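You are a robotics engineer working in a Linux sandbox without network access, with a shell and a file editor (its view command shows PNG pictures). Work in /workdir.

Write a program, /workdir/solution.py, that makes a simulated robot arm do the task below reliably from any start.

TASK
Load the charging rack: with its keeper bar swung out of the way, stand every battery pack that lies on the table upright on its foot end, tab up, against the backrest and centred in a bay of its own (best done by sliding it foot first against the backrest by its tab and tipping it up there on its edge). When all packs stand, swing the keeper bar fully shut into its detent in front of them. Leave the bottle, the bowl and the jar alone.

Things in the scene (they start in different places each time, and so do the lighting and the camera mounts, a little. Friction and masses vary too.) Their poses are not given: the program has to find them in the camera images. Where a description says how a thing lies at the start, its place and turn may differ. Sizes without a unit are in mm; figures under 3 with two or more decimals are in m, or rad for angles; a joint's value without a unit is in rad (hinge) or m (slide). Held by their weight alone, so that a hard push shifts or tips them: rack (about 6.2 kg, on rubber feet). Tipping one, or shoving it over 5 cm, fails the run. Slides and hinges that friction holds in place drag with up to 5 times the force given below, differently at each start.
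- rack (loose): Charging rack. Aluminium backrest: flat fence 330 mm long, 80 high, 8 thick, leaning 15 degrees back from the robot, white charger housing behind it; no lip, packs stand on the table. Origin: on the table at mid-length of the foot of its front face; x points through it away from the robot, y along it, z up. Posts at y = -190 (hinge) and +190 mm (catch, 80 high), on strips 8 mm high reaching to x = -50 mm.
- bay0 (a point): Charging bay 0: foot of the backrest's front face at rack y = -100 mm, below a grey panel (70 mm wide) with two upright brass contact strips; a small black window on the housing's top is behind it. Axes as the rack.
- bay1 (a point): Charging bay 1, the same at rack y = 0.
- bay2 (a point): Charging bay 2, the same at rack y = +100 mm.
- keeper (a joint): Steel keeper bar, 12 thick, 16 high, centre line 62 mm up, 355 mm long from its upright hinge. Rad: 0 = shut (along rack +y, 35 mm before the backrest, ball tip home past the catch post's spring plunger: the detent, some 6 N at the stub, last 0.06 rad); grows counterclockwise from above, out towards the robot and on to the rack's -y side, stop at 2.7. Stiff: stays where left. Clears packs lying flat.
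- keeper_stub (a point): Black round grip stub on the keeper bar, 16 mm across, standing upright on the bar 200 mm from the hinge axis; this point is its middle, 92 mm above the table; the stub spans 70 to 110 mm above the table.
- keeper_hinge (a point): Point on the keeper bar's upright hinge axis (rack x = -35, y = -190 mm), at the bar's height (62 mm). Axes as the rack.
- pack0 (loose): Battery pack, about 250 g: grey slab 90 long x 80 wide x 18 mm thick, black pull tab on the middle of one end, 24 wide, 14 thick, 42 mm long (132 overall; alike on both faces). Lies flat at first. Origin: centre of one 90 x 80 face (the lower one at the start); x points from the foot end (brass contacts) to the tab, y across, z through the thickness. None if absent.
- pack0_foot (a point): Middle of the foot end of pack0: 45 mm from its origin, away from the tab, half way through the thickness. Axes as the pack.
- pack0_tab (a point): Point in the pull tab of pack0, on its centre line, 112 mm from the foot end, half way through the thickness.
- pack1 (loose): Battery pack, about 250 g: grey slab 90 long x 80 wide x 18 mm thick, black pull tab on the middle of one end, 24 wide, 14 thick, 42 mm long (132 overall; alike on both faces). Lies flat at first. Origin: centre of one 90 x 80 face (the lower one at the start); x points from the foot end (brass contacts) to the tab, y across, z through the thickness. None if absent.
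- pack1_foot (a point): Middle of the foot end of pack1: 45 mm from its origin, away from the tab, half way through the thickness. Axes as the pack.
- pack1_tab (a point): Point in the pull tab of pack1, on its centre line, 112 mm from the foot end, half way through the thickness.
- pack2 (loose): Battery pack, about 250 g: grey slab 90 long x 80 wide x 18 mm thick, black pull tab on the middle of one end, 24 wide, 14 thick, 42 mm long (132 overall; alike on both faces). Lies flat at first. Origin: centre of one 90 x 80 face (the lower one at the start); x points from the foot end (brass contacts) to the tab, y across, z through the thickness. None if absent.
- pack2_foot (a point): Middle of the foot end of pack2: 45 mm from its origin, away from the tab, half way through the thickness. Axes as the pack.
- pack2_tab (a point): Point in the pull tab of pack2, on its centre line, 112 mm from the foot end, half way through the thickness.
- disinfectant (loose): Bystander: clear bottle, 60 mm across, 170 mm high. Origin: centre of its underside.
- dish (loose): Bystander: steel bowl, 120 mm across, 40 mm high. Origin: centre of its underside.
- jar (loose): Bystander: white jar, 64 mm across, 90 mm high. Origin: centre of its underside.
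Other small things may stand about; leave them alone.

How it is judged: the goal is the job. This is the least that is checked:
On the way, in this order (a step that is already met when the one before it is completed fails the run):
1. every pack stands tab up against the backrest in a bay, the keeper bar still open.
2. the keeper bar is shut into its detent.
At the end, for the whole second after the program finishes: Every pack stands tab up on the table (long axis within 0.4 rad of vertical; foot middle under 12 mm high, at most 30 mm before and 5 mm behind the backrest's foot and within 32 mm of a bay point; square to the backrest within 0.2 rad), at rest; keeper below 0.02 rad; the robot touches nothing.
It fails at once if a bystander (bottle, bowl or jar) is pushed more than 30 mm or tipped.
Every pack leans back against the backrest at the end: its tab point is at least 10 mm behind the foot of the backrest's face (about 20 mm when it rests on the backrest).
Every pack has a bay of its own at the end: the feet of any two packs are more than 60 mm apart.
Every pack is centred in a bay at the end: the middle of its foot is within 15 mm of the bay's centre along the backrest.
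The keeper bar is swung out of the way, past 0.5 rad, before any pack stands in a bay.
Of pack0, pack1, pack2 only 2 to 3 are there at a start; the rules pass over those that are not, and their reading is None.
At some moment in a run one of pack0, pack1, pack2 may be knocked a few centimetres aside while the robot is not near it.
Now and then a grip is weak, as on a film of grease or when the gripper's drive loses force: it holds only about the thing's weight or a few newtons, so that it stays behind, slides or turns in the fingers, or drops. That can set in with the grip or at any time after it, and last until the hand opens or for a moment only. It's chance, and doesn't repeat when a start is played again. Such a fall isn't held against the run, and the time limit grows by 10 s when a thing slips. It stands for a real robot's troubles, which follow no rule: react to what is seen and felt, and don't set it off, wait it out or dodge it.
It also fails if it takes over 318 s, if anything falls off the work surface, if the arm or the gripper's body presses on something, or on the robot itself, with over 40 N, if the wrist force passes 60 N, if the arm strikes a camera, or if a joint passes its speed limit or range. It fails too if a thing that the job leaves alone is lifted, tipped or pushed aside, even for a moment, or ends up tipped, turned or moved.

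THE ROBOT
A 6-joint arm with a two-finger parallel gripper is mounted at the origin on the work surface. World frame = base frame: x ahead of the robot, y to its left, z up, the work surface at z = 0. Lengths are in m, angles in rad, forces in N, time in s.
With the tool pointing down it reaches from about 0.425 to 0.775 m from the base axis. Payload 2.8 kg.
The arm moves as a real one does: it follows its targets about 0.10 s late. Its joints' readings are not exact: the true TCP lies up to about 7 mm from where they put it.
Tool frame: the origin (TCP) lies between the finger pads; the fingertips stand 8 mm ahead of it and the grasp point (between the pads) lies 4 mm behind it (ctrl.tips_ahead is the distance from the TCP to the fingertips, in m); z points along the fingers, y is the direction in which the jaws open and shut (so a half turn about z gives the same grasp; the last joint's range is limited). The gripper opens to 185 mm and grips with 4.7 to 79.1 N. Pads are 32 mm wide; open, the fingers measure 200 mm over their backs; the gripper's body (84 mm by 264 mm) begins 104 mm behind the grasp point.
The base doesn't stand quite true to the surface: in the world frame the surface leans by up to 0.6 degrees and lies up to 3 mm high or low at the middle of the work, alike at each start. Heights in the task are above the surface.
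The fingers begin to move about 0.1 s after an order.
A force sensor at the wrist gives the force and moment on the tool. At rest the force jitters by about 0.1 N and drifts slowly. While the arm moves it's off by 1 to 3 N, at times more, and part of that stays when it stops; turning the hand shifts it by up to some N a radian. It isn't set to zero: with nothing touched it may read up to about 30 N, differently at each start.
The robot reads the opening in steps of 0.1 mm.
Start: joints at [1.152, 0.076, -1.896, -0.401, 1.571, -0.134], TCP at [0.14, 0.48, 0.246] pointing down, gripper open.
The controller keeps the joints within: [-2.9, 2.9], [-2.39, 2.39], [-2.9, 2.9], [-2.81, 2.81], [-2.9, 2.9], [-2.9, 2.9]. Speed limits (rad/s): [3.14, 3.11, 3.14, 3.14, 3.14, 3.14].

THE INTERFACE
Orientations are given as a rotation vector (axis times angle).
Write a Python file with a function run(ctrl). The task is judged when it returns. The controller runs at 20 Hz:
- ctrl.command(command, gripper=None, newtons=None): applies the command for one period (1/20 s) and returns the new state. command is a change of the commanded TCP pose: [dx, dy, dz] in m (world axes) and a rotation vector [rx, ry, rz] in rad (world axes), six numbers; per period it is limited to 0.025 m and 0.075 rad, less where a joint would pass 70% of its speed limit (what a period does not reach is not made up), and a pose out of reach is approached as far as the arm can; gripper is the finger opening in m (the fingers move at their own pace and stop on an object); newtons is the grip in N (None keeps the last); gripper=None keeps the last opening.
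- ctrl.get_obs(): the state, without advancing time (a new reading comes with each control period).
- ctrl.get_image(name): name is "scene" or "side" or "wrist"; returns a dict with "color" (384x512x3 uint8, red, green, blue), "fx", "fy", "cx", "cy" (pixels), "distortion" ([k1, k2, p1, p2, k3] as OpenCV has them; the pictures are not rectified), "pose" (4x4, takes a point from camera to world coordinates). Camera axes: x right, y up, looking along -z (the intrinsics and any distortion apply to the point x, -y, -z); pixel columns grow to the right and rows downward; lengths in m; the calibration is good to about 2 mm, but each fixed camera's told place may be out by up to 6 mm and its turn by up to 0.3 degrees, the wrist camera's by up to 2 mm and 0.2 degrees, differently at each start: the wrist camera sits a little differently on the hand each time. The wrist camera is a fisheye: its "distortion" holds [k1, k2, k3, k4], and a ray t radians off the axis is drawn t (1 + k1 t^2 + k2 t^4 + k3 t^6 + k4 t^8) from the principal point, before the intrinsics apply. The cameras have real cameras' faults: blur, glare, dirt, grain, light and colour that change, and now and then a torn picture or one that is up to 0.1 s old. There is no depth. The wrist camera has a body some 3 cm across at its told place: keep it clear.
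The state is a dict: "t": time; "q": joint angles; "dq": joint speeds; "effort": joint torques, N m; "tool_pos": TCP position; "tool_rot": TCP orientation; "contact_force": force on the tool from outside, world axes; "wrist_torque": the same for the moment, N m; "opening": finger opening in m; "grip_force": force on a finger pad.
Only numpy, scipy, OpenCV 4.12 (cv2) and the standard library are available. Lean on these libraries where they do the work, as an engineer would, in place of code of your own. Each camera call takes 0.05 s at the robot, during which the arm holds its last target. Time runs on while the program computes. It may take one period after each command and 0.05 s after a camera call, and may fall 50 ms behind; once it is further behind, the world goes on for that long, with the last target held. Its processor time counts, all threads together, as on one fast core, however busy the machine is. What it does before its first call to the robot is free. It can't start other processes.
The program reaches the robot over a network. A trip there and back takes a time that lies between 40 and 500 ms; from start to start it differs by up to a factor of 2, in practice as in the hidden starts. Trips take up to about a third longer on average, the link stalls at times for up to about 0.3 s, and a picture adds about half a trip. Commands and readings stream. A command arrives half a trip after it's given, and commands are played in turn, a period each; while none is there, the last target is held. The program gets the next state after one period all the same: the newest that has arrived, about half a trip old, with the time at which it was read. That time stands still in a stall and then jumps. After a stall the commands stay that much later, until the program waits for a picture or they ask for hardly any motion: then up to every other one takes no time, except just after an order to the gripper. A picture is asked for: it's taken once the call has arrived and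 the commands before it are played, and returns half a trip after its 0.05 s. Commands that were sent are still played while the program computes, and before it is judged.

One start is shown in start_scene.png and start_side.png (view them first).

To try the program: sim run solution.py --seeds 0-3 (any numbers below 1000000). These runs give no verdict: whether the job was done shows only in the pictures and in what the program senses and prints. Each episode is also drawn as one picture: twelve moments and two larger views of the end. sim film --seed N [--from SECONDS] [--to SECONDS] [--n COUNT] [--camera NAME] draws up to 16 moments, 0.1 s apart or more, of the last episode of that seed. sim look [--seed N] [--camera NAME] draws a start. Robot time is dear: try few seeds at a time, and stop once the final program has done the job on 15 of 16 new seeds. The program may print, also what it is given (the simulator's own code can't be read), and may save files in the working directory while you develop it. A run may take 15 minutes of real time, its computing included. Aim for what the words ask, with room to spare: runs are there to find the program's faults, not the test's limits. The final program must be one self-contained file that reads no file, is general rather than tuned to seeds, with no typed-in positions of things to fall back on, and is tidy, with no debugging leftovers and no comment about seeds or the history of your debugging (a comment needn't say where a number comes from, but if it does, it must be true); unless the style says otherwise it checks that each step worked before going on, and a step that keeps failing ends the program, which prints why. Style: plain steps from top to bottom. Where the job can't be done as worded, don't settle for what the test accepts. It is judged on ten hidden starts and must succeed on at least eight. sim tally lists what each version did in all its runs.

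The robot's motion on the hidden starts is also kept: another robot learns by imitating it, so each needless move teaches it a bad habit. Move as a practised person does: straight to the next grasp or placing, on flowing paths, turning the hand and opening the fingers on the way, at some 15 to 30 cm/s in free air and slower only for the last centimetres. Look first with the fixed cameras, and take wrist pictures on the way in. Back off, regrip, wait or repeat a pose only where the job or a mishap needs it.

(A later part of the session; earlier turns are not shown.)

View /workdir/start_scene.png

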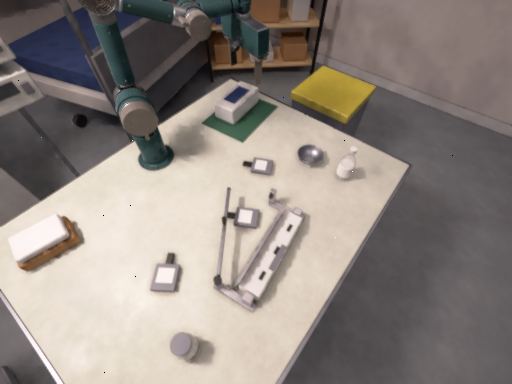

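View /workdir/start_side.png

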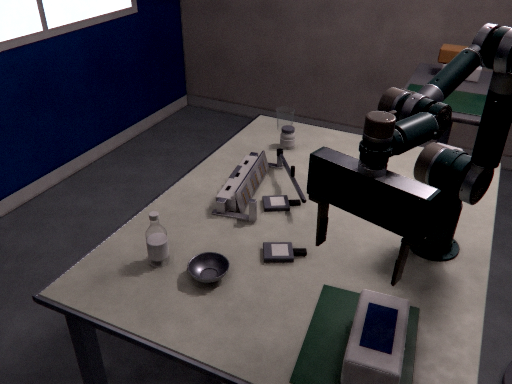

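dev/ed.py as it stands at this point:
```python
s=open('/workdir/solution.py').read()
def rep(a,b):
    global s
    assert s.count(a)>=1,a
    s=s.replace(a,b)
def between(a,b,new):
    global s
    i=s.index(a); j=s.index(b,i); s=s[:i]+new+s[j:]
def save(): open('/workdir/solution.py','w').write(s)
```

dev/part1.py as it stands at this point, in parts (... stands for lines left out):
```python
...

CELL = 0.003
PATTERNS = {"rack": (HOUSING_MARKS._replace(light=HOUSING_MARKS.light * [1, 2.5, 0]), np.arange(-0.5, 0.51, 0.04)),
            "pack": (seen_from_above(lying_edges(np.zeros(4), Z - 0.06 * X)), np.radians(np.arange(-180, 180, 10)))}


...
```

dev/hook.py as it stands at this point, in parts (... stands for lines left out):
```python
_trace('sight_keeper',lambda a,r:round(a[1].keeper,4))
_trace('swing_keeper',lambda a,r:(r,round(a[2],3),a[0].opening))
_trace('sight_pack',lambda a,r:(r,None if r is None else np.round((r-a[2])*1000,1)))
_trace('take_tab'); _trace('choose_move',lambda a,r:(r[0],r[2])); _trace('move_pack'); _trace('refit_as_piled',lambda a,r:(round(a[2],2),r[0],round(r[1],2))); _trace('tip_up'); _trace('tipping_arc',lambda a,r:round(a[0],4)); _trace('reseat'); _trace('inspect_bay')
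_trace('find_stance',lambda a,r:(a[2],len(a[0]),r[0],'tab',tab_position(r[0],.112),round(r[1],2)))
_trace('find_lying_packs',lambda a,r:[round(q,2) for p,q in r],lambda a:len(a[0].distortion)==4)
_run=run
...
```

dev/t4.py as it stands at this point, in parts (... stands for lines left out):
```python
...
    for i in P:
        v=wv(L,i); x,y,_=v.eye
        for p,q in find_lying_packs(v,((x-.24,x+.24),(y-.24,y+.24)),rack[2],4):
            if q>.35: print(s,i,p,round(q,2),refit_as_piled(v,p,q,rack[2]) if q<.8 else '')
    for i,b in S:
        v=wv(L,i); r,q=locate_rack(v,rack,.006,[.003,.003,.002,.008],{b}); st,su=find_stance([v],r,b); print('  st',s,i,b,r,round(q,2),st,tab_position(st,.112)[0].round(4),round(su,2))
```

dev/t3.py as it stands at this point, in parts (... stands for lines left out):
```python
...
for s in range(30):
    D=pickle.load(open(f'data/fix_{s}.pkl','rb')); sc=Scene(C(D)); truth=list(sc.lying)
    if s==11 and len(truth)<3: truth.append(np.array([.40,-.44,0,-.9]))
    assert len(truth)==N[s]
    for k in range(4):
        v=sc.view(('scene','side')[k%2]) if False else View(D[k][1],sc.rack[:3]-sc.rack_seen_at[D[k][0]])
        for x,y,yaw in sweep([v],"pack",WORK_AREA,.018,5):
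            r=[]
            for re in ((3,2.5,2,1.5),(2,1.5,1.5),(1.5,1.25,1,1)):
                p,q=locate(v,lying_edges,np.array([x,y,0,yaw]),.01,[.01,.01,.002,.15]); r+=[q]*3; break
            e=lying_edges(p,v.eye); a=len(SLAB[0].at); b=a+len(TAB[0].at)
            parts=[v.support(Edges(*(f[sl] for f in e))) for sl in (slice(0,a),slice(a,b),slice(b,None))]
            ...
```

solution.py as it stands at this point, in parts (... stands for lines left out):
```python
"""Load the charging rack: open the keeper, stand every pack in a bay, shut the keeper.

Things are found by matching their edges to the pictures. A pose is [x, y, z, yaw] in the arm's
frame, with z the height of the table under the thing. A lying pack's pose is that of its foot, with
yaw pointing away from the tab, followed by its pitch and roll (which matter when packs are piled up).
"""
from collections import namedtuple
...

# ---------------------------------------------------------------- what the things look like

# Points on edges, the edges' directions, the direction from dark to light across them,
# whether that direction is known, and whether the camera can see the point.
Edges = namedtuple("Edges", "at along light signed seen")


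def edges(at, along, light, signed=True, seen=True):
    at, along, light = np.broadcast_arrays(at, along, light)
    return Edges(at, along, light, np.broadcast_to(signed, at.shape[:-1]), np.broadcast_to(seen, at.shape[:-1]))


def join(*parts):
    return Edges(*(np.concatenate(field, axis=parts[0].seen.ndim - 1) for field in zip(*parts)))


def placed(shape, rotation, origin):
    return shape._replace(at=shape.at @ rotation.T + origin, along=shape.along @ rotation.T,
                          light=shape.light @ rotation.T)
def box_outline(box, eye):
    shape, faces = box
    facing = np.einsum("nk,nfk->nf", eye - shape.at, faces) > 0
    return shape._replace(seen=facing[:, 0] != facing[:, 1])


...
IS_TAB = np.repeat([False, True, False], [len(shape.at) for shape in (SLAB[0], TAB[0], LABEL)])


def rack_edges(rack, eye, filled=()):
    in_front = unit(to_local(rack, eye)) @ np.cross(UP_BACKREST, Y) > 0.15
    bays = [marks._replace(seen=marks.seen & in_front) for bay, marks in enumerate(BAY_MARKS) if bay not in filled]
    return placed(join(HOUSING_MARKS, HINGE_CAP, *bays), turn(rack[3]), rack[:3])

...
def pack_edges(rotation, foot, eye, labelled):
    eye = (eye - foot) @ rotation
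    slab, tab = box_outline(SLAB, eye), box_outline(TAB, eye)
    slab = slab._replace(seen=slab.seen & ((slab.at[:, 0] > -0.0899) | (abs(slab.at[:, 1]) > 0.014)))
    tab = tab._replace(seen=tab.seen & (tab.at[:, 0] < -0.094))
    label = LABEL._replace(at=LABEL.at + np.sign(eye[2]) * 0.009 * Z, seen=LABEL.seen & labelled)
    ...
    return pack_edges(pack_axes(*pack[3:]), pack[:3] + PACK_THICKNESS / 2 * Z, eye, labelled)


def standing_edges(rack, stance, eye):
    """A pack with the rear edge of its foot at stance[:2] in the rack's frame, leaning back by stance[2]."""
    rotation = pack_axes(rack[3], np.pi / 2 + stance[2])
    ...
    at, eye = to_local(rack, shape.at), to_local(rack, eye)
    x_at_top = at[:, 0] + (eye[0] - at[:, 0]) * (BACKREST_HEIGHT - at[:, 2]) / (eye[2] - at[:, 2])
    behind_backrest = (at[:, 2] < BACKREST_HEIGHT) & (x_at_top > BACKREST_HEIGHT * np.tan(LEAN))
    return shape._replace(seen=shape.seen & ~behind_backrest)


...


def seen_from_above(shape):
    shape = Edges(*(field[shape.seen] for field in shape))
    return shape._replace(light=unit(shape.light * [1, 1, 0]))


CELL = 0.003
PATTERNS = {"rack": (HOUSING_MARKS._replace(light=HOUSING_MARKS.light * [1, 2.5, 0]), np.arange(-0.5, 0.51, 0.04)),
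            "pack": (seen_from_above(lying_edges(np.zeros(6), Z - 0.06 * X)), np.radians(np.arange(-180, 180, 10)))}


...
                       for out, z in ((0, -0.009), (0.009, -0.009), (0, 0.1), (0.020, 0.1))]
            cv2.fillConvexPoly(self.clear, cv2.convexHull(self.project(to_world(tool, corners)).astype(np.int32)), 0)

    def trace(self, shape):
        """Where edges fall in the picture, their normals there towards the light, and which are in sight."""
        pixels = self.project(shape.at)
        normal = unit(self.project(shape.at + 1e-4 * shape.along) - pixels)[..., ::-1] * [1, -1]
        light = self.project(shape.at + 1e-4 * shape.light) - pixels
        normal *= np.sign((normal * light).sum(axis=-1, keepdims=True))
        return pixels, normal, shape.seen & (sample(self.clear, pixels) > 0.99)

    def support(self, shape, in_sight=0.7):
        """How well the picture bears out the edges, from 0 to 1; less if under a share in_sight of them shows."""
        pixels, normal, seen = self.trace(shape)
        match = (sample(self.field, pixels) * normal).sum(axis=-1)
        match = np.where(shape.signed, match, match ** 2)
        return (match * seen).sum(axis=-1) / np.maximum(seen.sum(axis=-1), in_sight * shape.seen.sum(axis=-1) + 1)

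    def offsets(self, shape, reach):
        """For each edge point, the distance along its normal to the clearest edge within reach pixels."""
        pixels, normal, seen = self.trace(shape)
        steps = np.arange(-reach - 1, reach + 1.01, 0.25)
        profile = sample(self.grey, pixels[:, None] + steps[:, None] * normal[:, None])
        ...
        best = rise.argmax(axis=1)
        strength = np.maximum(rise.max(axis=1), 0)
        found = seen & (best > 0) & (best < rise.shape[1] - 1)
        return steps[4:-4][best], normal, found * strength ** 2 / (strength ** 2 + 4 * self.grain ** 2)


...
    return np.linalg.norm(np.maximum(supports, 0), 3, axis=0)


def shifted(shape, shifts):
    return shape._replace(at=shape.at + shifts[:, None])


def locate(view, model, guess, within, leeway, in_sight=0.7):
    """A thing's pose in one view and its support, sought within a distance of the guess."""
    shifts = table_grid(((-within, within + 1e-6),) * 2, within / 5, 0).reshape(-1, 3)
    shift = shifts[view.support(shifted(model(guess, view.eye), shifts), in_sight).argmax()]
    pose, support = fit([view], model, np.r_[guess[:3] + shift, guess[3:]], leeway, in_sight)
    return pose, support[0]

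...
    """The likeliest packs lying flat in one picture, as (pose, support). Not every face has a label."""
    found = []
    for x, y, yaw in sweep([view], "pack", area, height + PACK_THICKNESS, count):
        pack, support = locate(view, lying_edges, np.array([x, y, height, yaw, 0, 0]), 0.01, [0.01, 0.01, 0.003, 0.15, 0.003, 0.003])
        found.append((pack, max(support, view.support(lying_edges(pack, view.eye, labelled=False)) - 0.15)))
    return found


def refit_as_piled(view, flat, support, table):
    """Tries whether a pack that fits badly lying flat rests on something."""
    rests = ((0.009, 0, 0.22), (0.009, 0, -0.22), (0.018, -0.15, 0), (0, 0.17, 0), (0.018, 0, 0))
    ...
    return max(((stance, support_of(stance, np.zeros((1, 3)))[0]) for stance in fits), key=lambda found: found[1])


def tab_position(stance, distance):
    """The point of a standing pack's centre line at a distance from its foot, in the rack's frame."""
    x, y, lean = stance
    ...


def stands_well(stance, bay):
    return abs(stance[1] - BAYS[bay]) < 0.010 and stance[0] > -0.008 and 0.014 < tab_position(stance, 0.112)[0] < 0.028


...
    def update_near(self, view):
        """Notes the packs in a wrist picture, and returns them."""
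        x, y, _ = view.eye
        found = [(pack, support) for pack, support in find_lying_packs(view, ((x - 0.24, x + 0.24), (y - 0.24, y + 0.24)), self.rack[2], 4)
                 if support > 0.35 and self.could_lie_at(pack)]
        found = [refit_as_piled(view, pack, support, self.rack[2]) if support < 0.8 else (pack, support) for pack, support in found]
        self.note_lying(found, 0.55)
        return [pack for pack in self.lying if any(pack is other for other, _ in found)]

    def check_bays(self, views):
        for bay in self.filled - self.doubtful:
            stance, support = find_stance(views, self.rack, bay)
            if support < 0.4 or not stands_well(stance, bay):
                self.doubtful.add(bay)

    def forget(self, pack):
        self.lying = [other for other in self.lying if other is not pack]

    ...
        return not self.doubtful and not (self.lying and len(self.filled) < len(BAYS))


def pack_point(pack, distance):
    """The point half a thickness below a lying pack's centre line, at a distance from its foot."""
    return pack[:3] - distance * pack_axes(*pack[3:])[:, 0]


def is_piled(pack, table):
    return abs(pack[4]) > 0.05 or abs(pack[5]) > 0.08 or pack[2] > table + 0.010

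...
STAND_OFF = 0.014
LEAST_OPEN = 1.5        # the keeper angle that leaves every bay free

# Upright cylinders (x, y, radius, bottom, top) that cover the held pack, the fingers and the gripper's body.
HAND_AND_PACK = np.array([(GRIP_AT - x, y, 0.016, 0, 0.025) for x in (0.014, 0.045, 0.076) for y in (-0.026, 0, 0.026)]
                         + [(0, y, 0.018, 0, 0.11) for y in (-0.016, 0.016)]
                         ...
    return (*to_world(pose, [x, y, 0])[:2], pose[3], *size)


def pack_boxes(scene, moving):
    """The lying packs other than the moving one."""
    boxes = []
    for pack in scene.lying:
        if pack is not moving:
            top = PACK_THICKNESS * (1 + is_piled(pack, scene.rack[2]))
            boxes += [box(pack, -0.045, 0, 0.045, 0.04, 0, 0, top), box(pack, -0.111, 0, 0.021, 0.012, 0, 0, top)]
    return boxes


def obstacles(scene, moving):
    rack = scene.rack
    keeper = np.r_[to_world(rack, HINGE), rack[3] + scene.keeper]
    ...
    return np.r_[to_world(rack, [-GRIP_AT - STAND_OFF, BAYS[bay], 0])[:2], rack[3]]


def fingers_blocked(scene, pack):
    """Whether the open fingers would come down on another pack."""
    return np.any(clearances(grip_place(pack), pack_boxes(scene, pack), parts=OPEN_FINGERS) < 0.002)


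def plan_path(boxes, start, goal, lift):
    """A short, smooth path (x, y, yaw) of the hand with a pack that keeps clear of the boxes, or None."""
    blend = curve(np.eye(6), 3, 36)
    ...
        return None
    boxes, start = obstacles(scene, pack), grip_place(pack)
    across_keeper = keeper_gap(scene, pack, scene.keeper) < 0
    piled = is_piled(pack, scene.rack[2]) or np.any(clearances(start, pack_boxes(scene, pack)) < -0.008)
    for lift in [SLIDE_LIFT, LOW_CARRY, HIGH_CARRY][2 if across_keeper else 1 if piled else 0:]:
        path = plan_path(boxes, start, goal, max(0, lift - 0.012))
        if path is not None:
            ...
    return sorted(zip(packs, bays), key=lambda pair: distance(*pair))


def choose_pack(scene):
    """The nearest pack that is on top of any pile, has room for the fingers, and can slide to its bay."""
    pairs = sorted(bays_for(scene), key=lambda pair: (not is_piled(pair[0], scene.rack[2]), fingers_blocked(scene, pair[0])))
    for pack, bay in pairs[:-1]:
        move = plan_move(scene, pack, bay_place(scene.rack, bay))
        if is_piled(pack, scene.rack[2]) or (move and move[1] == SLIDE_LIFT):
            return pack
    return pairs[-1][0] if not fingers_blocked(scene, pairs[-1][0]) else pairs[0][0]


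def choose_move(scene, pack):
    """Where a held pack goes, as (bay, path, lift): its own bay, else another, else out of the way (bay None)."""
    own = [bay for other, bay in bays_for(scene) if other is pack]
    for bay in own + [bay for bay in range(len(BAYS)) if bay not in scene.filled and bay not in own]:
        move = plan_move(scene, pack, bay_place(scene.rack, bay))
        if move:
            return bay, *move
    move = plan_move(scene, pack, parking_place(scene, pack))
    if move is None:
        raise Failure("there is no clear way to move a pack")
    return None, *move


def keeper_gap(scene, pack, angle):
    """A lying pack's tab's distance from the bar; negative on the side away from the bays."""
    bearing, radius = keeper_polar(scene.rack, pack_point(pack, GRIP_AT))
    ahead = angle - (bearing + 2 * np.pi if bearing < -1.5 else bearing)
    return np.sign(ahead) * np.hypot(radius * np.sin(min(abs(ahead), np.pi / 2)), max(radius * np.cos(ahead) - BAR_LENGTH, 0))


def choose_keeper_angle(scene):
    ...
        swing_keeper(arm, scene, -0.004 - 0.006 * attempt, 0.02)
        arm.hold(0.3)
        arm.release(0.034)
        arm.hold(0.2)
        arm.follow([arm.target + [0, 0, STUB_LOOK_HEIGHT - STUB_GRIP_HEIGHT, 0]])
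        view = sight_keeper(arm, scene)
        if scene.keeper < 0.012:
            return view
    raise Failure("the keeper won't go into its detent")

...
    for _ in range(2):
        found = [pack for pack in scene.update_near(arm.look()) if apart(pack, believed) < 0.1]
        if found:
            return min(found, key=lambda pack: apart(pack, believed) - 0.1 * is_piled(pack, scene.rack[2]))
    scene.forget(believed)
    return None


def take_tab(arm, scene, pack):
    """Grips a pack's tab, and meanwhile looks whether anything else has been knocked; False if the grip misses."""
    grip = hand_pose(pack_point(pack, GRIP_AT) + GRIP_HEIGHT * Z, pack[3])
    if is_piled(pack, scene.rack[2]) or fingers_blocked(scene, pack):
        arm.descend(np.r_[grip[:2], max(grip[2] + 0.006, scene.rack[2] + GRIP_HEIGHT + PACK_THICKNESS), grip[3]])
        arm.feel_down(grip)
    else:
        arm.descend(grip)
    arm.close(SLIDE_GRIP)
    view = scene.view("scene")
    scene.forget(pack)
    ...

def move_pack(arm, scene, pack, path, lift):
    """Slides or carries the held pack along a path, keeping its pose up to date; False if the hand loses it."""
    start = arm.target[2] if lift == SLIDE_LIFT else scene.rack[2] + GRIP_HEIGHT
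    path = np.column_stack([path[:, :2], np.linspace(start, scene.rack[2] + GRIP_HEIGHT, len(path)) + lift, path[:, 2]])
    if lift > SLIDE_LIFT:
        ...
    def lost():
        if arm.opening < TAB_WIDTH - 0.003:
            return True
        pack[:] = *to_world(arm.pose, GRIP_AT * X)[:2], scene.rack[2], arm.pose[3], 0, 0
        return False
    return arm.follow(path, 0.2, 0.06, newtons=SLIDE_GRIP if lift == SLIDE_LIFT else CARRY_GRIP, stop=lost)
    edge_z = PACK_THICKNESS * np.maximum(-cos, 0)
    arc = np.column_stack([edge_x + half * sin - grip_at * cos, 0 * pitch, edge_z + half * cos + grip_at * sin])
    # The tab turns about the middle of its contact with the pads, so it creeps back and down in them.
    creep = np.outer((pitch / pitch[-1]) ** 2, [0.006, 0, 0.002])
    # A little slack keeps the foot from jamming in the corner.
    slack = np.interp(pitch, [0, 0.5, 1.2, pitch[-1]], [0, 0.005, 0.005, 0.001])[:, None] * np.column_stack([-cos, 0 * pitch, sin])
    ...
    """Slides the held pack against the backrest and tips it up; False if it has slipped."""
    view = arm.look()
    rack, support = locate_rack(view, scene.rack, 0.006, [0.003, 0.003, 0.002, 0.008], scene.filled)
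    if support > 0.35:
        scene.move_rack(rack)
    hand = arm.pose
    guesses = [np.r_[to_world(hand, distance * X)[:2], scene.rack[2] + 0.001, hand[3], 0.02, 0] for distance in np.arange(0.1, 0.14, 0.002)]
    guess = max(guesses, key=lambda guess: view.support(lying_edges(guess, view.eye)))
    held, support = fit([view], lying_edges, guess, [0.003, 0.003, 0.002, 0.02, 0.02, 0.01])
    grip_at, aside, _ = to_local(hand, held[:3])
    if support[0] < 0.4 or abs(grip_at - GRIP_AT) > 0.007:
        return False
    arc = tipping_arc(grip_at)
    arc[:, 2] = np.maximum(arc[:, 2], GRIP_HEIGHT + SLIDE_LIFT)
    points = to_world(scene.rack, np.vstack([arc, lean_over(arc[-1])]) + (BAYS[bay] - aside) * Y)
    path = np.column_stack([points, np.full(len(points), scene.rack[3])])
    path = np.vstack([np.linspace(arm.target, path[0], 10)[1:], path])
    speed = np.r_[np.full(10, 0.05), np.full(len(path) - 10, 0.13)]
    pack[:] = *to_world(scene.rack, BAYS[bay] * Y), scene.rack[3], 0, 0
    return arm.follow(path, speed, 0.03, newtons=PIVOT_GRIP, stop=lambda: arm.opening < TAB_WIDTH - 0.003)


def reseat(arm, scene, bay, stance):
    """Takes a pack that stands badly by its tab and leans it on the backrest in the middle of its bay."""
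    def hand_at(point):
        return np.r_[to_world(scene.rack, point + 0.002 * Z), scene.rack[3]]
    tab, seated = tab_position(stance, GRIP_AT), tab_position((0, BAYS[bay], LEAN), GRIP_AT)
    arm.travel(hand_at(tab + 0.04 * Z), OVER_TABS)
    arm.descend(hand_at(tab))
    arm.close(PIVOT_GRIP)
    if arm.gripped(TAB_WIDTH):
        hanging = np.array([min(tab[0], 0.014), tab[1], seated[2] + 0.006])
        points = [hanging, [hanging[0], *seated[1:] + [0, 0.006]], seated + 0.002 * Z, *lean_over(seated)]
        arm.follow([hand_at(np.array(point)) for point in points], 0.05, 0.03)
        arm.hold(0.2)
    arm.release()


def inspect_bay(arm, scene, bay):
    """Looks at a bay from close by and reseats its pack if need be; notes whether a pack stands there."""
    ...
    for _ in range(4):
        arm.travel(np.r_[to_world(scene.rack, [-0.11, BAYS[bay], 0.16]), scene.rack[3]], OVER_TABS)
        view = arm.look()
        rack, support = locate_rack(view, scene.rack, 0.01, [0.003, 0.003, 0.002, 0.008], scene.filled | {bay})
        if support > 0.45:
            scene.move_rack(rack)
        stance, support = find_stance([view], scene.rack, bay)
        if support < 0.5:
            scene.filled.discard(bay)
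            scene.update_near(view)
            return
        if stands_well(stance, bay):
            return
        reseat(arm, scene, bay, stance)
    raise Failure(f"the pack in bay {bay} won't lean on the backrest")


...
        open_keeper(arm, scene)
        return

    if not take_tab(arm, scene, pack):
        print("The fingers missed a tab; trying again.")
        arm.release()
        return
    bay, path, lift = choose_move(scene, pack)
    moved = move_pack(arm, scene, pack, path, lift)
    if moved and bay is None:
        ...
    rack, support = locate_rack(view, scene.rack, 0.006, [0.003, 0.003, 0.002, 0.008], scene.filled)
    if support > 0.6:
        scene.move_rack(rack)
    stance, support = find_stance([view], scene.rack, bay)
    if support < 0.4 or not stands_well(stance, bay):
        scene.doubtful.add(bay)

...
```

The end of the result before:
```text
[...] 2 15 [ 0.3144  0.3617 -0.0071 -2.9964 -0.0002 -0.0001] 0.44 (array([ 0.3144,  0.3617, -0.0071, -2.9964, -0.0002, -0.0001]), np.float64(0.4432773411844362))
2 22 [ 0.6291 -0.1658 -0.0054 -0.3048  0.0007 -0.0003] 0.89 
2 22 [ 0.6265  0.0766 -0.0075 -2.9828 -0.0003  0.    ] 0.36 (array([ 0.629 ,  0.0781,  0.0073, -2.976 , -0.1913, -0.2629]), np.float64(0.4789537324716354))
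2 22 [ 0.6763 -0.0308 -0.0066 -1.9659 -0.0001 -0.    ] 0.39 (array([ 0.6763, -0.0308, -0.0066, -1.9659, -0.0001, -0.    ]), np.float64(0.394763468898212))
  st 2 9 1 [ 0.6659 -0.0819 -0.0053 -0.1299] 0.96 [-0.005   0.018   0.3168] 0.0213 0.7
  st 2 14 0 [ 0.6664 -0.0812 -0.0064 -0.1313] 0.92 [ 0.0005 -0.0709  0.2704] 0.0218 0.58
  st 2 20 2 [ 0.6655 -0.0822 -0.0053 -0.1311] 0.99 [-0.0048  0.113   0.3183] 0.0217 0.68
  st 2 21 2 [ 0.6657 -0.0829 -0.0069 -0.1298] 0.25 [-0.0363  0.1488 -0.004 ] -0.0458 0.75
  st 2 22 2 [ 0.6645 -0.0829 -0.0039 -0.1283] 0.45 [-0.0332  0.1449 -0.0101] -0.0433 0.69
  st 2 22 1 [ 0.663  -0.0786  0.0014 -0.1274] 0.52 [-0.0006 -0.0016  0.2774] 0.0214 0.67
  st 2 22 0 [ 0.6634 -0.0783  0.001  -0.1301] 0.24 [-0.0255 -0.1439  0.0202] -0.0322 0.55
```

```bash
cd /workdir; cat > dev/t5.py <<'E'
import sys;sys.path[:0]=['dev','.']
from t4 import *
I=[]
def ov(L,i,e,v,x0,y0):
    im=L['img'][i][1]['color'].astype(float); im=np.clip(im*200/np.percentile(im,95),0,255).astype(np.uint8)
    im=cv2.resize(im[y0:y0+190,x0:x0+220],None,fx=3,fy=3,interpolation=cv2.INTER_CUBIC)
    px,n,seen=v.trace(e); m=(sample(v.field,px)*n).sum(-1)
    for q,k in zip(px[seen],m[seen]): cv2.circle(im,tuple(np.int32((q-[x0,y0])*3+1.5)),2,(0,200,0) if k>.6 else (255,0,0),-1)
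    I.append(im)
for s,i,z in ((2,15,-.005),(0,5,-.005),(1,14,-.005)):
    L=pickle.load(open(f'data/run_{s}.pkl','rb')); v=wv(L,i); x,y,_=v.eye
    p,q=find_lying_packs(v,((x-.24,x+.24),(y-.24,y+.24)),z,1)[0]; ov(L,i,lying_edges(p,v.eye),v,130,40)
L=pickle.load(open(f'data/run_0.pkl','rb')); rack=np.array([.6744,.0423,-.0048,-.149])
v=wv(L,11); ov(L,11,standing_edges(rack,(0,-.1,0),v.eye),v,130,0)
v=wv(L,16); ov(L,16,standing_edges(rack,(0,.1,LEAN),v.eye),v,130,130)
L=pickle.load(open(f'data/run_2.pkl','rb')); rack=np.array([.6651,-.0829,-.0055,-.1295]); v=wv(L,21); ov(L,21,join(standing_edges(rack,(0,.1,LEAN),v.eye),rack_edges(rack,v.eye,{0,1,2})),v,130,0)
cv2.imwrite('m.png',np.vstack([np.hstack(I[:3]),np.hstack(I[3:])])[...,::-1])
E
python3 dev/t5.py
```

View /workdir/m.png

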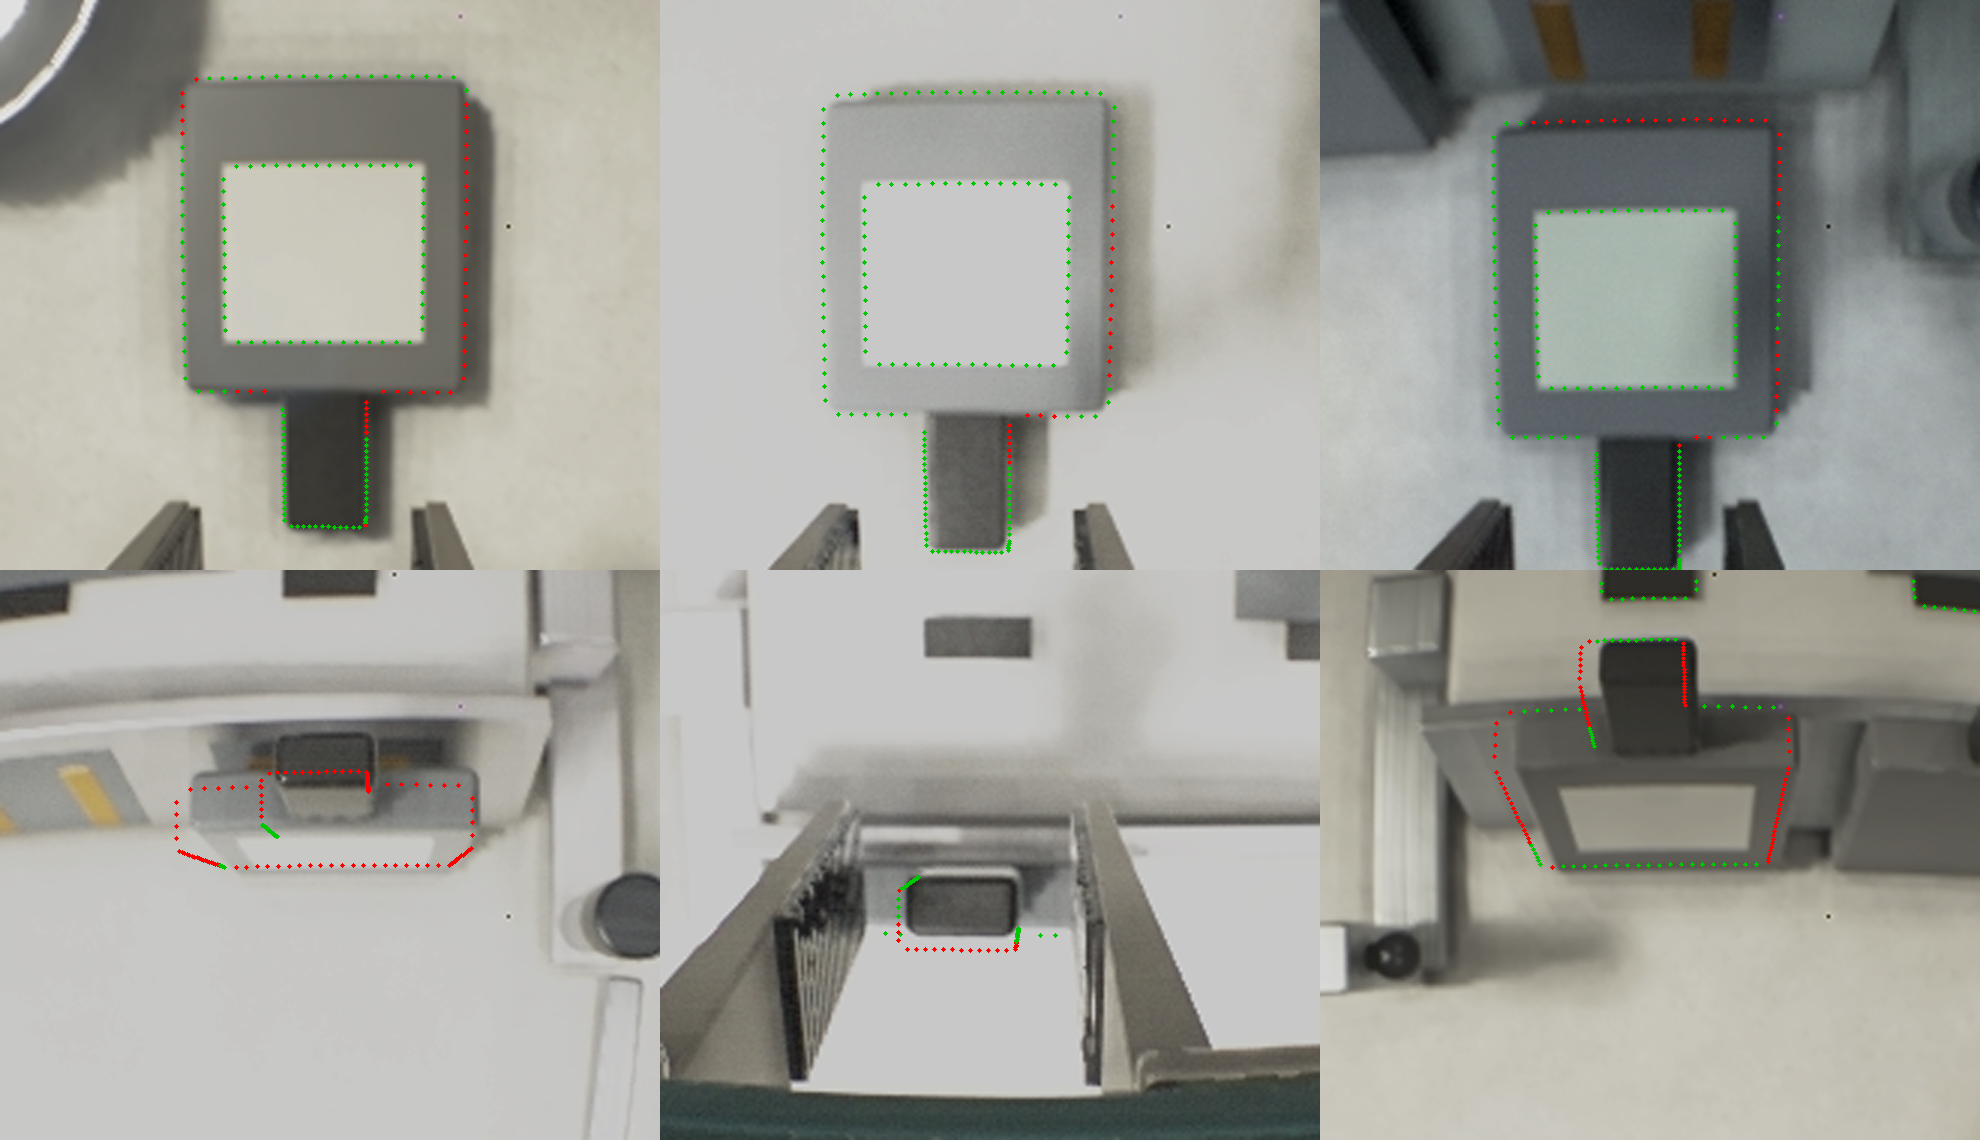

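```bash
cd /workdir; python3 - <<'E'
import sys,re; sys.path.insert(0,'dev')
import ed
from ed import rep,between,save
rep(""" A lying pack's pose is that of its foot, with
yaw pointing away from the tab, followed by its pitch and roll (which matter when packs are piled up).""",""" A lying pack's pose is that of its foot, with
yaw pointing away from the tab.""")
between("# Points on edges","def join",'''# Points on edges, the edges' directions, the direction from dark to light across them,
# whether that direction is known, and how much each point counts (0 if the camera can't see it).
Edges = namedtuple("Edges", "at along light signed weight")


def edges(at, along, light, signed=True):
    at, along, light = np.broadcast_arrays(at, along, light)
    return Edges(at, along, light, np.full(at.shape[:-1], signed), np.ones(at.shape[:-1]))


def weighted(shape, factor):
    return shape._replace(weight=shape.weight * factor)


''')
rep("parts[0].seen.ndim","parts[0].weight.ndim")
rep("shape._replace(seen=facing[:, 0] != facing[:, 1])","weighted(shape, facing[:, 0] != facing[:, 1])")
rep("marks._replace(seen=marks.seen & in_front)","weighted(marks, in_front)")
between("IS_TAB = ","\n\ndef rack_edges","")
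between("    slab = slab._replace(seen","def standing_edges",'''    # Shadows often swallow the slab's outline, so it counts for less.
    slab = weighted(slab, 0.5 * ((slab.at[:, 0] > -0.0899) | (abs(slab.at[:, 1]) > 0.014)))
    label = weighted(LABEL._replace(at=LABEL.at + PACK_THICKNESS / 2 * Z), labelled)
    return placed(join(slab, weighted(tab, tab.at[:, 0] < -0.094), label), rotation, foot)


def pack_axes(yaw, pitch):
    """A pack's axes when its tab is raised by pitch."""
    return Rotation.from_euler("ZY", [yaw, pitch]).as_matrix()


def lying_edges(pack, eye, labelled=True, pitch=0.0):
    return pack_edges(pack_axes(pack[3], pitch), pack[:3] + PACK_THICKNESS / 2 * Z, eye, labelled)


''')
rep("shape._replace(seen=shape.seen & ~behind_backrest)","weighted(shape, ~behind_backrest)")
rep("""    shape = Edges(*(field[shape.seen] for field in shape))
    return shape._replace(light=unit(shape.light * [1, 1, 0]))""","""    shape = Edges(*(field[(shape.weight > 0) & (abs(shape.along[:, 2]) < 0.5)] for field in shape))
    return shape._replace(light=unit(shape.light * [1, 1, 0]) * shape.weight[:, None])""")
rep("lying_edges(np.zeros(6)","lying_edges(np.zeros(4)")
between("    def trace(","    def offsets",'''    def trace(self, shape):
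        """Where edges fall in the picture, their normals there towards the light, their weights as
        foreshortened, and whether they are in sight."""
        pixels = self.project(shape.at)
        normal = unit(self.project(shape.at + 1e-4 * shape.along) - pixels)[..., ::-1] * [1, -1]
        light = self.project(shape.at + 1e-4 * shape.light) - pixels
        normal *= np.sign((normal * light).sum(axis=-1, keepdims=True))
        endways = (unit(shape.at - self.eye) * shape.along).sum(axis=-1)
        return pixels, normal, shape.weight * np.sqrt(abs(1 - endways ** 2)), sample(self.clear, pixels) > 0.99

    def support(self, shape, in_sight=0.7):
        """How well the picture bears out the edges, from 0 to 1; less if under a share in_sight of them shows."""
        pixels, normal, weight, seen = self.trace(shape)
        match = (sample(self.field, pixels) * normal).sum(axis=-1)
        match = np.where(shape.signed, match, match ** 2)
        return (match * weight * seen).sum(axis=-1) / np.maximum((weight * seen).sum(axis=-1), in_sight * weight.sum(axis=-1))

''')
rep("        pixels, normal, seen = self.trace(shape)\n        steps","        pixels, normal, weight, seen = self.trace(shape)\n        steps")
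rep("found * strength ** 2","found * weight * strength ** 2")
rep("def shifted(shape, shifts):\n    return shape._replace(at=shape.at + shifts[:, None])","def shifted(shape, shifts):\n    shape = Edges(*(field[shape.weight > 0] for field in shape))\n    return shape._replace(at=shape.at + shifts[:, None])")
rep("np.array([x, y, height, yaw, 0, 0]), 0.01, [0.01, 0.01, 0.003, 0.15, 0.003, 0.003])","np.array([x, y, height, yaw]), 0.01, [0.01, 0.01, 0.004, 0.15])")
rep("np.r_[guess[:3] + shift, guess[3:]]","guess + [*shift, 0]")
between("def refit_as_piled","def tab_position",'''def leaning(gap):
    """How far a pack leans back when it rests on the backrest with its foot a gap before it."""
    return np.arctan(np.tan(LEAN) + gap / BACKREST_HEIGHT)


def find_stance(views, rack, stances, ys):
    """The best fit of a standing pack (see standing_edges), from some (x, lean) and some y, and its support."""
    def model(stance, eye):
        return standing_edges(rack, stance, eye)
    shifts = np.outer(ys, turn(rack[3]) @ Y)
    support = strongest([[view.support(shifted(model((x, 0, lean), view.eye), shifts), 0.6) for x, lean in stances] for view in views])
    best, along = np.unravel_index(support.argmax(), support.shape)
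    stance, support = fit(views, model, [stances[best][0], ys[along], stances[best][1]], [0.001, 0.002, 0.015], 0.6)
    return stance, strongest(support)


def stands_in_bay(views, rack, bay):
    """A quick check that a pack stands as it should."""
    stances = [(-gap, leaning(gap)) for gap in (0, 0.003, 0.006, 0.01)]
    stance, support = find_stance(views, rack, stances, BAYS[bay] + np.arange(-0.012, 0.013, 0.002))
    return support > 0.55 and stands_well(stance, bay)


def find_any_stance(view, rack, bay):
    """How a pack stands in or near a bay, whether it leans, rocks or rests on the keeper; None if none does."""
    stances = [(-gap, lean) for gap in (0, 0.006, 0.013, 0.021) for lean in np.arange(leaning(gap), -0.2, -0.03)]
    stances += [(-gap, leaning(gap)) for gap in (0.027, 0.033, 0.04, 0.048)]
    ys = BAYS[bay] + np.arange(-0.045, 0.046, 0.003)
    stance, support = find_stance([view], rack, stances, ys[abs(ys) < 0.14])
    bare = view.support(placed(BAY_MARKS[bay], turn(rack[3]), rack[:3]))
    return stance if support > 0.55 + 0.3 * max(bare - 0.3, 0) else None


''')
rep("stance[0] > -0.008 and 0.014 < tab_position(stance, 0.112)[0] < 0.028","stance[0] > -0.009 and tab_position(stance, 0.112)[0] > 0.014")
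between("        found = [(pack, support) for pack, support in find_lying_packs(view, ((x - 0.24","        self.note_lying(found, 0.55)","        found = find_lying_packs(view, ((x - 0.24, x + 0.24), (y - 0.24, y + 0.24)), self.rack[2], 4)\n")
between("        for bay in self.filled - self.doubtful:","    def forget","        self.doubtful |= {bay for bay in self.filled if not stands_in_bay(views, self.rack, bay)}\n\n")
between("def pack_point","def apart",'''def pack_point(pack, distance):
    """The point of the table under a lying pack's centre line, at a distance from its foot."""
    return to_world(pack, -distance * X)


''')
between("def pack_boxes","def obstacles",'''def pack_boxes(scene, moving):
    """The lying packs other than the moving one."""
    return [box(pack, x, 0, half_length, half_width, 0, 0, PACK_THICKNESS) for pack in scene.lying if pack is not moving
            for x, half_length, half_width in ((-0.045, 0.045, 0.04), (-0.111, 0.021, 0.012))]


''')
between("def fingers_blocked","def plan_path",'''def is_piled(scene, pack):
    """Whether a pack lies on or under another, or on something else."""
    overlap = np.any(clearances(grip_place(pack), pack_boxes(scene, pack), parts=PACK_PARTS) < -0.008)
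    return overlap or pack[2] - scene.rack[2] > 0.005 + 0.02 * np.linalg.norm((pack - scene.rack)[:2])


def fingers_blocked(scene, pack):
    """Whether the open fingers would come down on another pack."""
    return np.any(clearances(grip_place(pack), pack_boxes(scene, pack), parts=OPEN_FINGERS) < 0.002)


''')
between("# Upright cylinders","def box(",'''# Upright cylinders (x, y, radius, bottom, top) in the hand's frame that cover the held pack, the fingers
# and the gripper's body.
PACK_PARTS = np.array([(GRIP_AT - x, y, 0.016, 0, 0.025) for x in (0.014, 0.045, 0.076) for y in (-0.026, 0, 0.026)]
                      + [(x, 0, 0.012, 0, 0.025) for x in (-0.003, 0.016)])
HAND_AND_PACK = np.vstack([PACK_PARTS, [(0, y, 0.018, 0, 0.11) for y in (-0.016, 0.016)],
                           [(0, y, 0.025, 0.105, 0.2) for y in (-0.045, 0.045)],
                           [(0, y, 0.048, 0.115, 0.2) for y in (-0.1, -0.05, 0, 0.05, 0.1)]])
OPEN_FINGERS = np.array([(x, y, 0.005, 0, 0.11) for x in (-0.012, 0, 0.012) for y in (-0.027, 0.027)])


''')
rep("    piled = is_piled(pack, scene.rack[2]) or np.any(clearances(start, pack_boxes(scene, pack)) < -0.008)\n","")
rep("1 if piled else 0","1 if is_piled(scene, pack) else 0")
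between("def choose_pack","def keeper_gap",'''def choose_pack(scene):
    """The top pack of a pile, else the nearest that can slide to its bay, else the nearest."""
    piled = [pack for pack in scene.lying if is_piled(scene, pack)]
    if piled:
        return max(piled, key=lambda pack: pack[2] - 0.003 * fingers_blocked(scene, pack))
    pairs = sorted(bays_for(scene), key=lambda pair: fingers_blocked(scene, pair[0]))
    for pack, bay in pairs if len(pairs) > 1 else ():
        move = plan_move(scene, pack, bay_place(scene.rack, bay))
        if move and move[1] == SLIDE_LIFT:
            return pack
    return pairs[0][0]


def choose_move(scene, pack, awkward):
    """Where a held pack goes, as (bay, path, lift): to its own bay, or else another. If none can be reached,
    or the grip is awkward, it goes out of the way (bay None)."""
    own = [bay for other, bay in bays_for(scene) if other is pack]
    others = [bay for bay in range(len(BAYS)) if bay not in scene.filled and bay not in own]
    for bay in () if awkward else own + others:
        move = plan_move(scene, pack, bay_place(scene.rack, bay))
        if move:
            return bay, *move
    move = plan_move(scene, pack, parking_place(scene, pack))
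    if move is None:
        raise Failure("there is no clear way to move a pack")
    return None, *move


''')
rep("apart(pack, believed) - 0.1 * is_piled(pack, scene.rack[2]))","apart(pack, believed) - 10 * pack[2] * is_piled(scene, pack))")
rep("def take_tab(arm, scene, pack):","def take_tab(arm, scene, pack, awkward):")
between("    if is_piled(pack, scene.rack[2]) or fingers_blocked","    else:\n        arm.descend(grip)",'''    if awkward:
        grip[2] = min(grip[2], scene.rack[2] + GRIP_HEIGHT + 0.002)
        arm.descend(grip + [0, 0, PACK_THICKNESS + 0.004, 0])
        arm.feel_down(grip)
''')
between("    start = arm.target[2] if lift","    def lost",'''    heights = np.linspace(arm.target[2], arm.target[2] + scene.rack[2] - min(pack[2], arm.target[2] - GRIP_HEIGHT), len(path))
    path = np.column_stack([path[:, :2], heights + lift, path[:, 2]])
    if lift > SLIDE_LIFT:
        path = np.vstack([path, path[-1] - [0, 0, lift - SLIDE_LIFT, 0]])

''')
rep("scene.rack[2], arm.pose[3], 0, 0","scene.rack[2], arm.pose[3]"); rep("scene.rack[3], 0, 0\n","scene.rack[3]\n")
between("    guesses = [np.r_[to_world(hand","    grip_at, aside",'''
    def model(held, eye):
        return lying_edges(held, eye, pitch=held[4])
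    guesses = [np.r_[to_world(hand, distance * X)[:2], scene.rack[2] + 0.001, hand[3], 0.02] for distance in np.arange(0.1, 0.14, 0.002)]
    guess = max(guesses, key=lambda guess: view.support(model(guess, view.eye)))
    held, support = fit([view], model, guess, [0.003, 0.003, 0.002, 0.02, 0.02])
''')
rep("    if support > 0.35:\n        scene.move_rack","    if support > 0.5:\n        scene.move_rack")
between("        rack, support = locate_rack(view, scene.rack, 0.01, [0.003","    raise Failure(f\"the pack in bay",'''        stance = find_any_stance(view, scene.rack, bay)
        if stance is not None and stands_well(stance, bay):
            return
        if stance is None or not reseat(arm, scene, bay, stance):
            scene.filled.discard(bay)
            scene.update_near(view)
            return
''')
rep("leans it on the backrest in the middle of its bay.\"\"\"","leans it on the backrest in the middle of its bay.\n\n    False if the fingers find no tab there.\"\"\"")
rep("    if arm.gripped(TAB_WIDTH):\n        hanging","    found = arm.gripped(TAB_WIDTH)\n    if found:\n        hanging")
rep("        arm.hold(0.2)\n    arm.release()\n","        arm.hold(0.2)\n    arm.release()\n    arm.hold(0.3)\n    return found\n")
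rep("    if not take_tab(arm, scene, pack):","    awkward = is_piled(scene, pack) or fingers_blocked(scene, pack)\n    if not take_tab(arm, scene, pack, awkward):")
rep("choose_move(scene, pack)\n","choose_move(scene, pack, awkward)\n")
rep("""    stance, support = find_stance([view], scene.rack, bay)
    if support < 0.4 or not stands_well(stance, bay):
""","""    if not stands_in_bay([view], scene.rack, bay):
""")
rep("[0.006, 0, 0.002])","[0.004, 0, 0.002])")
save()
s=open('dev/hook.py').read()
s=s.replace("; _trace('refit_as_piled',lambda a,r:(round(a[2],2),r[0],round(r[1],2)))","").replace("(a[2],len(a[0]),r[0],'tab',tab_position(r[0],.112),round(r[1],2))","(len(a[2]),['W' if v.close_up else 'F' for v in a[0]],r[0],'tab',round(tab_position(r[0],.112)[0],4),round(r[1],2))")
open('dev/hook.py','w').write(s)
s=open('dev/t4.py').read()
s=s.replace(",refit_as_piled(v,p,q,rack[2]) if q<.8 else ''","").replace("q>.35","q>.42")
s=s[:s.index("        v=wv(L,i); r,q=")]+'''        v=wv(L,i); st,su=find_stance([v],rack,[(-g,leaning(g)) for g in (0,.003,.006,.01)],BAYS[b]+np.arange(-.012,.013,.002)); print('  st',s,i,b,st,round(su,2),stands_in_bay([v],rack,b),'bare',v.support(placed(BAY_MARKS[b],turn(rack[3]),rack[:3])).round(2),find_any_stance(v,rack,b))
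'''
open('dev/t4.py','w').write(s)
s=open('dev/t3.py').read()
s=s.replace("    assert len(truth)==N[s]","    if len(truth)!=N[s]: print('count',s,len(truth))").replace("r+=[q]*3; break","r+=[q,max(q,v.support(lying_edges(p,v.eye,False))-.15),q]; break")
open('dev/t3.py','w').write(s)
E
export OMP_NUM_THREADS=1; python3 dev/t4.py & python3 dev/t3.py > /tmp/t3; wait; cat /tmp/t3
```

```text
0 5 [ 0.5864 -0.0103 -0.0027 -0.048 ] 0.82
0 12 [ 0.5496  0.2472 -0.0041 -0.0148] 0.88
  st 0 10 0 [-0.0101 -0.095   0.3786] 0.87 False bare -0.16 [-0.0128 -0.0939  0.3998]
  st 0 11 0 [-0.0058 -0.1011  0.2553] 0.48 False bare 0.25 None
  st 0 11 1 [-0.0014  0.0058  0.2265] 0.33 False bare 0.48 None
  st 0 16 2 [-0.0028  0.0987  0.302 ] 0.91 True bare 0.18 [-0.013   0.0989  0.3763]
  st 0 17 2 [-0.0033  0.0979  0.2844] 0.81 True bare -0.08 [-0.0044  0.0985  0.298 ]
  st 0 17 1 [-0.0007 -0.0064  0.2311] 0.25 False bare 0.77 None
  st 0 17 0 [ 0.0016 -0.0994  0.2849] 0.29 False bare 0.37 [ 0.0005 -0.1    -0.0157]
1 5 [ 0.5424 -0.1236 -0.0046 -0.2218] 0.9
1 5 [ 0.4335 -0.3779 -0.0044 -0.6754] 0.93
1 5 [ 0.327  -0.0659 -0.0042  2.8013] 0.44
1 10 [ 0.4356 -0.3766 -0.0046 -0.6798] 0.85
1 10 [ 0.2828 -0.3038 -0.0017  2.4511] 0.48
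1 10 [ 0.2612 -0.2377 -0.0068  2.4771] 0.64
1 14 [ 0.6632 -0.1266 -0.0057  0.1305] 0.85
1 21 [ 0.6407  0.0098 -0.009   0.321 ] 0.68
1 21 [ 0.638  -0.102  -0.0054 -0.199 ] 0.54
1 22 [0.6428 0.0039 0.0013 0.3413] 0.73
1 22 [ 0.6379 -0.1033 -0.0083 -0.1972] 0.81
1 27 [ 0.6477 -0.0236  0.0049  0.1596] 0.74
1 27 [ 0.6406 -0.0992 -0.007  -0.0907] 0.71
  st 1 8 1 [-0.0028 -0.001   0.3009] 0.89 True bare 0.25 [-0.0129 -0.0009  0.377 ]
  st 1 9 1 [-0.0031 -0.0011  0.2887] 0.74 True bare 0.02 [-0.0046 -0.0006  0.305 ]
  st 1 9 0 [ 0.0014 -0.1064  0.2811] 0.21 False bare 0.6 None
  st 1 9 2 [-0.0015  0.0927  0.2379] 0.21 False bare 0.27 None
  st 1 17 0 [-0.0026 -0.101   0.2994] 0.89 True bare 0.16 [-0.0129 -0.101   0.3766]
  st 1 18 0 [-0.0031 -0.1003  0.2931] 0.64 True bare -0.03 [-0.002  -0.1001  0.2806]
  st 1 21 0 [-0.0007 -0.0924  0.2438] 0.31 False bare 0.06 None
  st 1 21 1 [-0.0013  0.0052  0.2387] 0.34 False bare -0.16 None
2 5 [ 0.5553  0.0015 -0.0058 -0.4594] 0.88
2 5 [ 0.4947 -0.2627 -0.003  -0.4484] 0.91
2 5 [ 0.3693  0.1187 -0.0041  2.4483] 0.56
2 5 [ 0.6499  0.0058  0.     -1.8047] 0.47
2 10 [ 0.4964 -0.263  -0.0043 -0.4555] 0.83
2 10 [ 0.3088 -0.1723 -0.006   2.6965] 0.43
2 15 [ 0.5164  0.4054 -0.0101  0.2849] 0.72
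2 15 [ 0.3142  0.3612 -0.0092 -2.9921] 0.56
2 15 [ 0.3697  0.3093 -0.0069 -2.7719] 0.45
2 22 [ 0.6293 -0.1655 -0.0052 -0.3021] 0.93
2 22 [ 0.7165 -0.0965 -0.0019  1.7463] 0.43
  st 2 9 1 [-0.0026 -0.0033  0.3024] 0.89 True bare 0.16 [-0.0128 -0.0033  0.3794]
  st 2 14 0 [-0.0025 -0.0998  0.3057] 0.9 True bare 0.28 [-0.0128 -0.0998  0.3822]
  st 2 20 2 [-0.006   0.0956  0.3272] 0.72 True bare 0.06 None
  st 2 21 2 [-0.0035  0.0952  0.2923] 0.75 True bare -0.02 [-0.0042  0.0952  0.3005]
  st 2 22 2 [-0.0034  0.0952  0.2933] 0.75 True bare -0.03 [-0.0041  0.0951  0.3017]
  st 2 22 1 [-0.0031 -0.001   0.2888] 0.73 True bare -0.04 [-0.0022 -0.0006  0.2795]
  st 2 22 0 [ 0.0004 -0.1102  0.2625] 0.24 False bare 0.62 None
[[29.    1.    1.    0.6   0.6   0.6   0.55  0.36  0.88]
 [29.    3.    1.    0.6   0.6   0.6   0.54  0.37  0.89]
 [ 1.    1.    1.    0.64  0.64  0.64  0.64  0.51  0.77]
 [ 1.    3.    1.    0.66  0.66  0.66  0.64  0.59  0.75]
 [ 4.    3.    1.    0.71  0.71  0.71  0.77  0.45  0.94]
 [10.    2.    1.    0.73  0.73  0.73  0.74  0.94  0.51]
 [10.    0.    1.    0.73  0.73  0.73  0.74  0.94  0.51]
 [17.    0.    1.    0.73  0.73  0.73  0.71  0.94  0.53]
 [17.    2.    1.    0.73  0.73  0.73  0.71  0.94  0.53]
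 [ 4.    1.    1.    0.73  0.73  0.73  0.76  0.52  0.94]
 [ 5.    3.    1.    0.75  0.75  0.75  0.79  0.83  0.63]
 [ 5.    1.    1.    0.75  0.75  0.75  0.79  0.84  0.62]
 [ 0.    2.    1.    0.76  0.76  0.76  0.62  0.9   0.72]
 [22.    1.    1.    0.76  0.76  0.76  0.81  0.92  0.53]
 [22.    3.    1.    0.76  0.76  0.76  0.81  0.92  0.54]
 [ 0.    0.    1.    0.77  0.77  0.77  0.64  0.91  0.73]
 [29.    3.    1.    0.78  0.78  0.78  0.9   0.56  0.93]
 [29.    1.    1.    0.8   0.8   0.8   0.89  0.61  0.94]
 [ 2.    2.    1.    0.81  0.81  0.81  0.74  0.71  0.95]
 [ 2.    0.    1.    0.81  0.81  0.81  0.74  0.72  0.95]
 [26.    2.    1.    0.81  0.81  0.81  0.81  0.8   0.83]
 [26.    0.    1.    0.81  0.81  0.81  0.81  0.8   0.83]]
[[20.    2.    0.    0.61  0.61  0.61  0.54  0.72  0.55]
 [20.    0.    0.    0.6   0.6   0.6   0.54  0.73  0.53]
 [23.    0.    0.    0.59  0.59  0.59  0.56  0.77  0.45]
 [28.    0.    0.    0.59  0.59  0.59  0.48  0.66  0.61]
 [23.    2.    0.    0.59  0.59  0.59  0.56  0.77  0.44]
 [28.    2.    0.    0.59  0.59  0.59  0.47  0.66  0.62]
 [29.    0.    0.    0.55  0.55  0.55  0.22  0.75  0.6 ]
 [29.    2.    0.    0.55  0.55  0.55  0.23  0.75  0.6 ]
 [18.    0.    0.    0.55  0.55  0.55  0.39  0.85  0.37]
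 [12.    2.    0.    0.54  0.54  0.54  0.49  0.6   0.53]]
[0.91 0.91 0.91 0.84 0.92 0.93]
```

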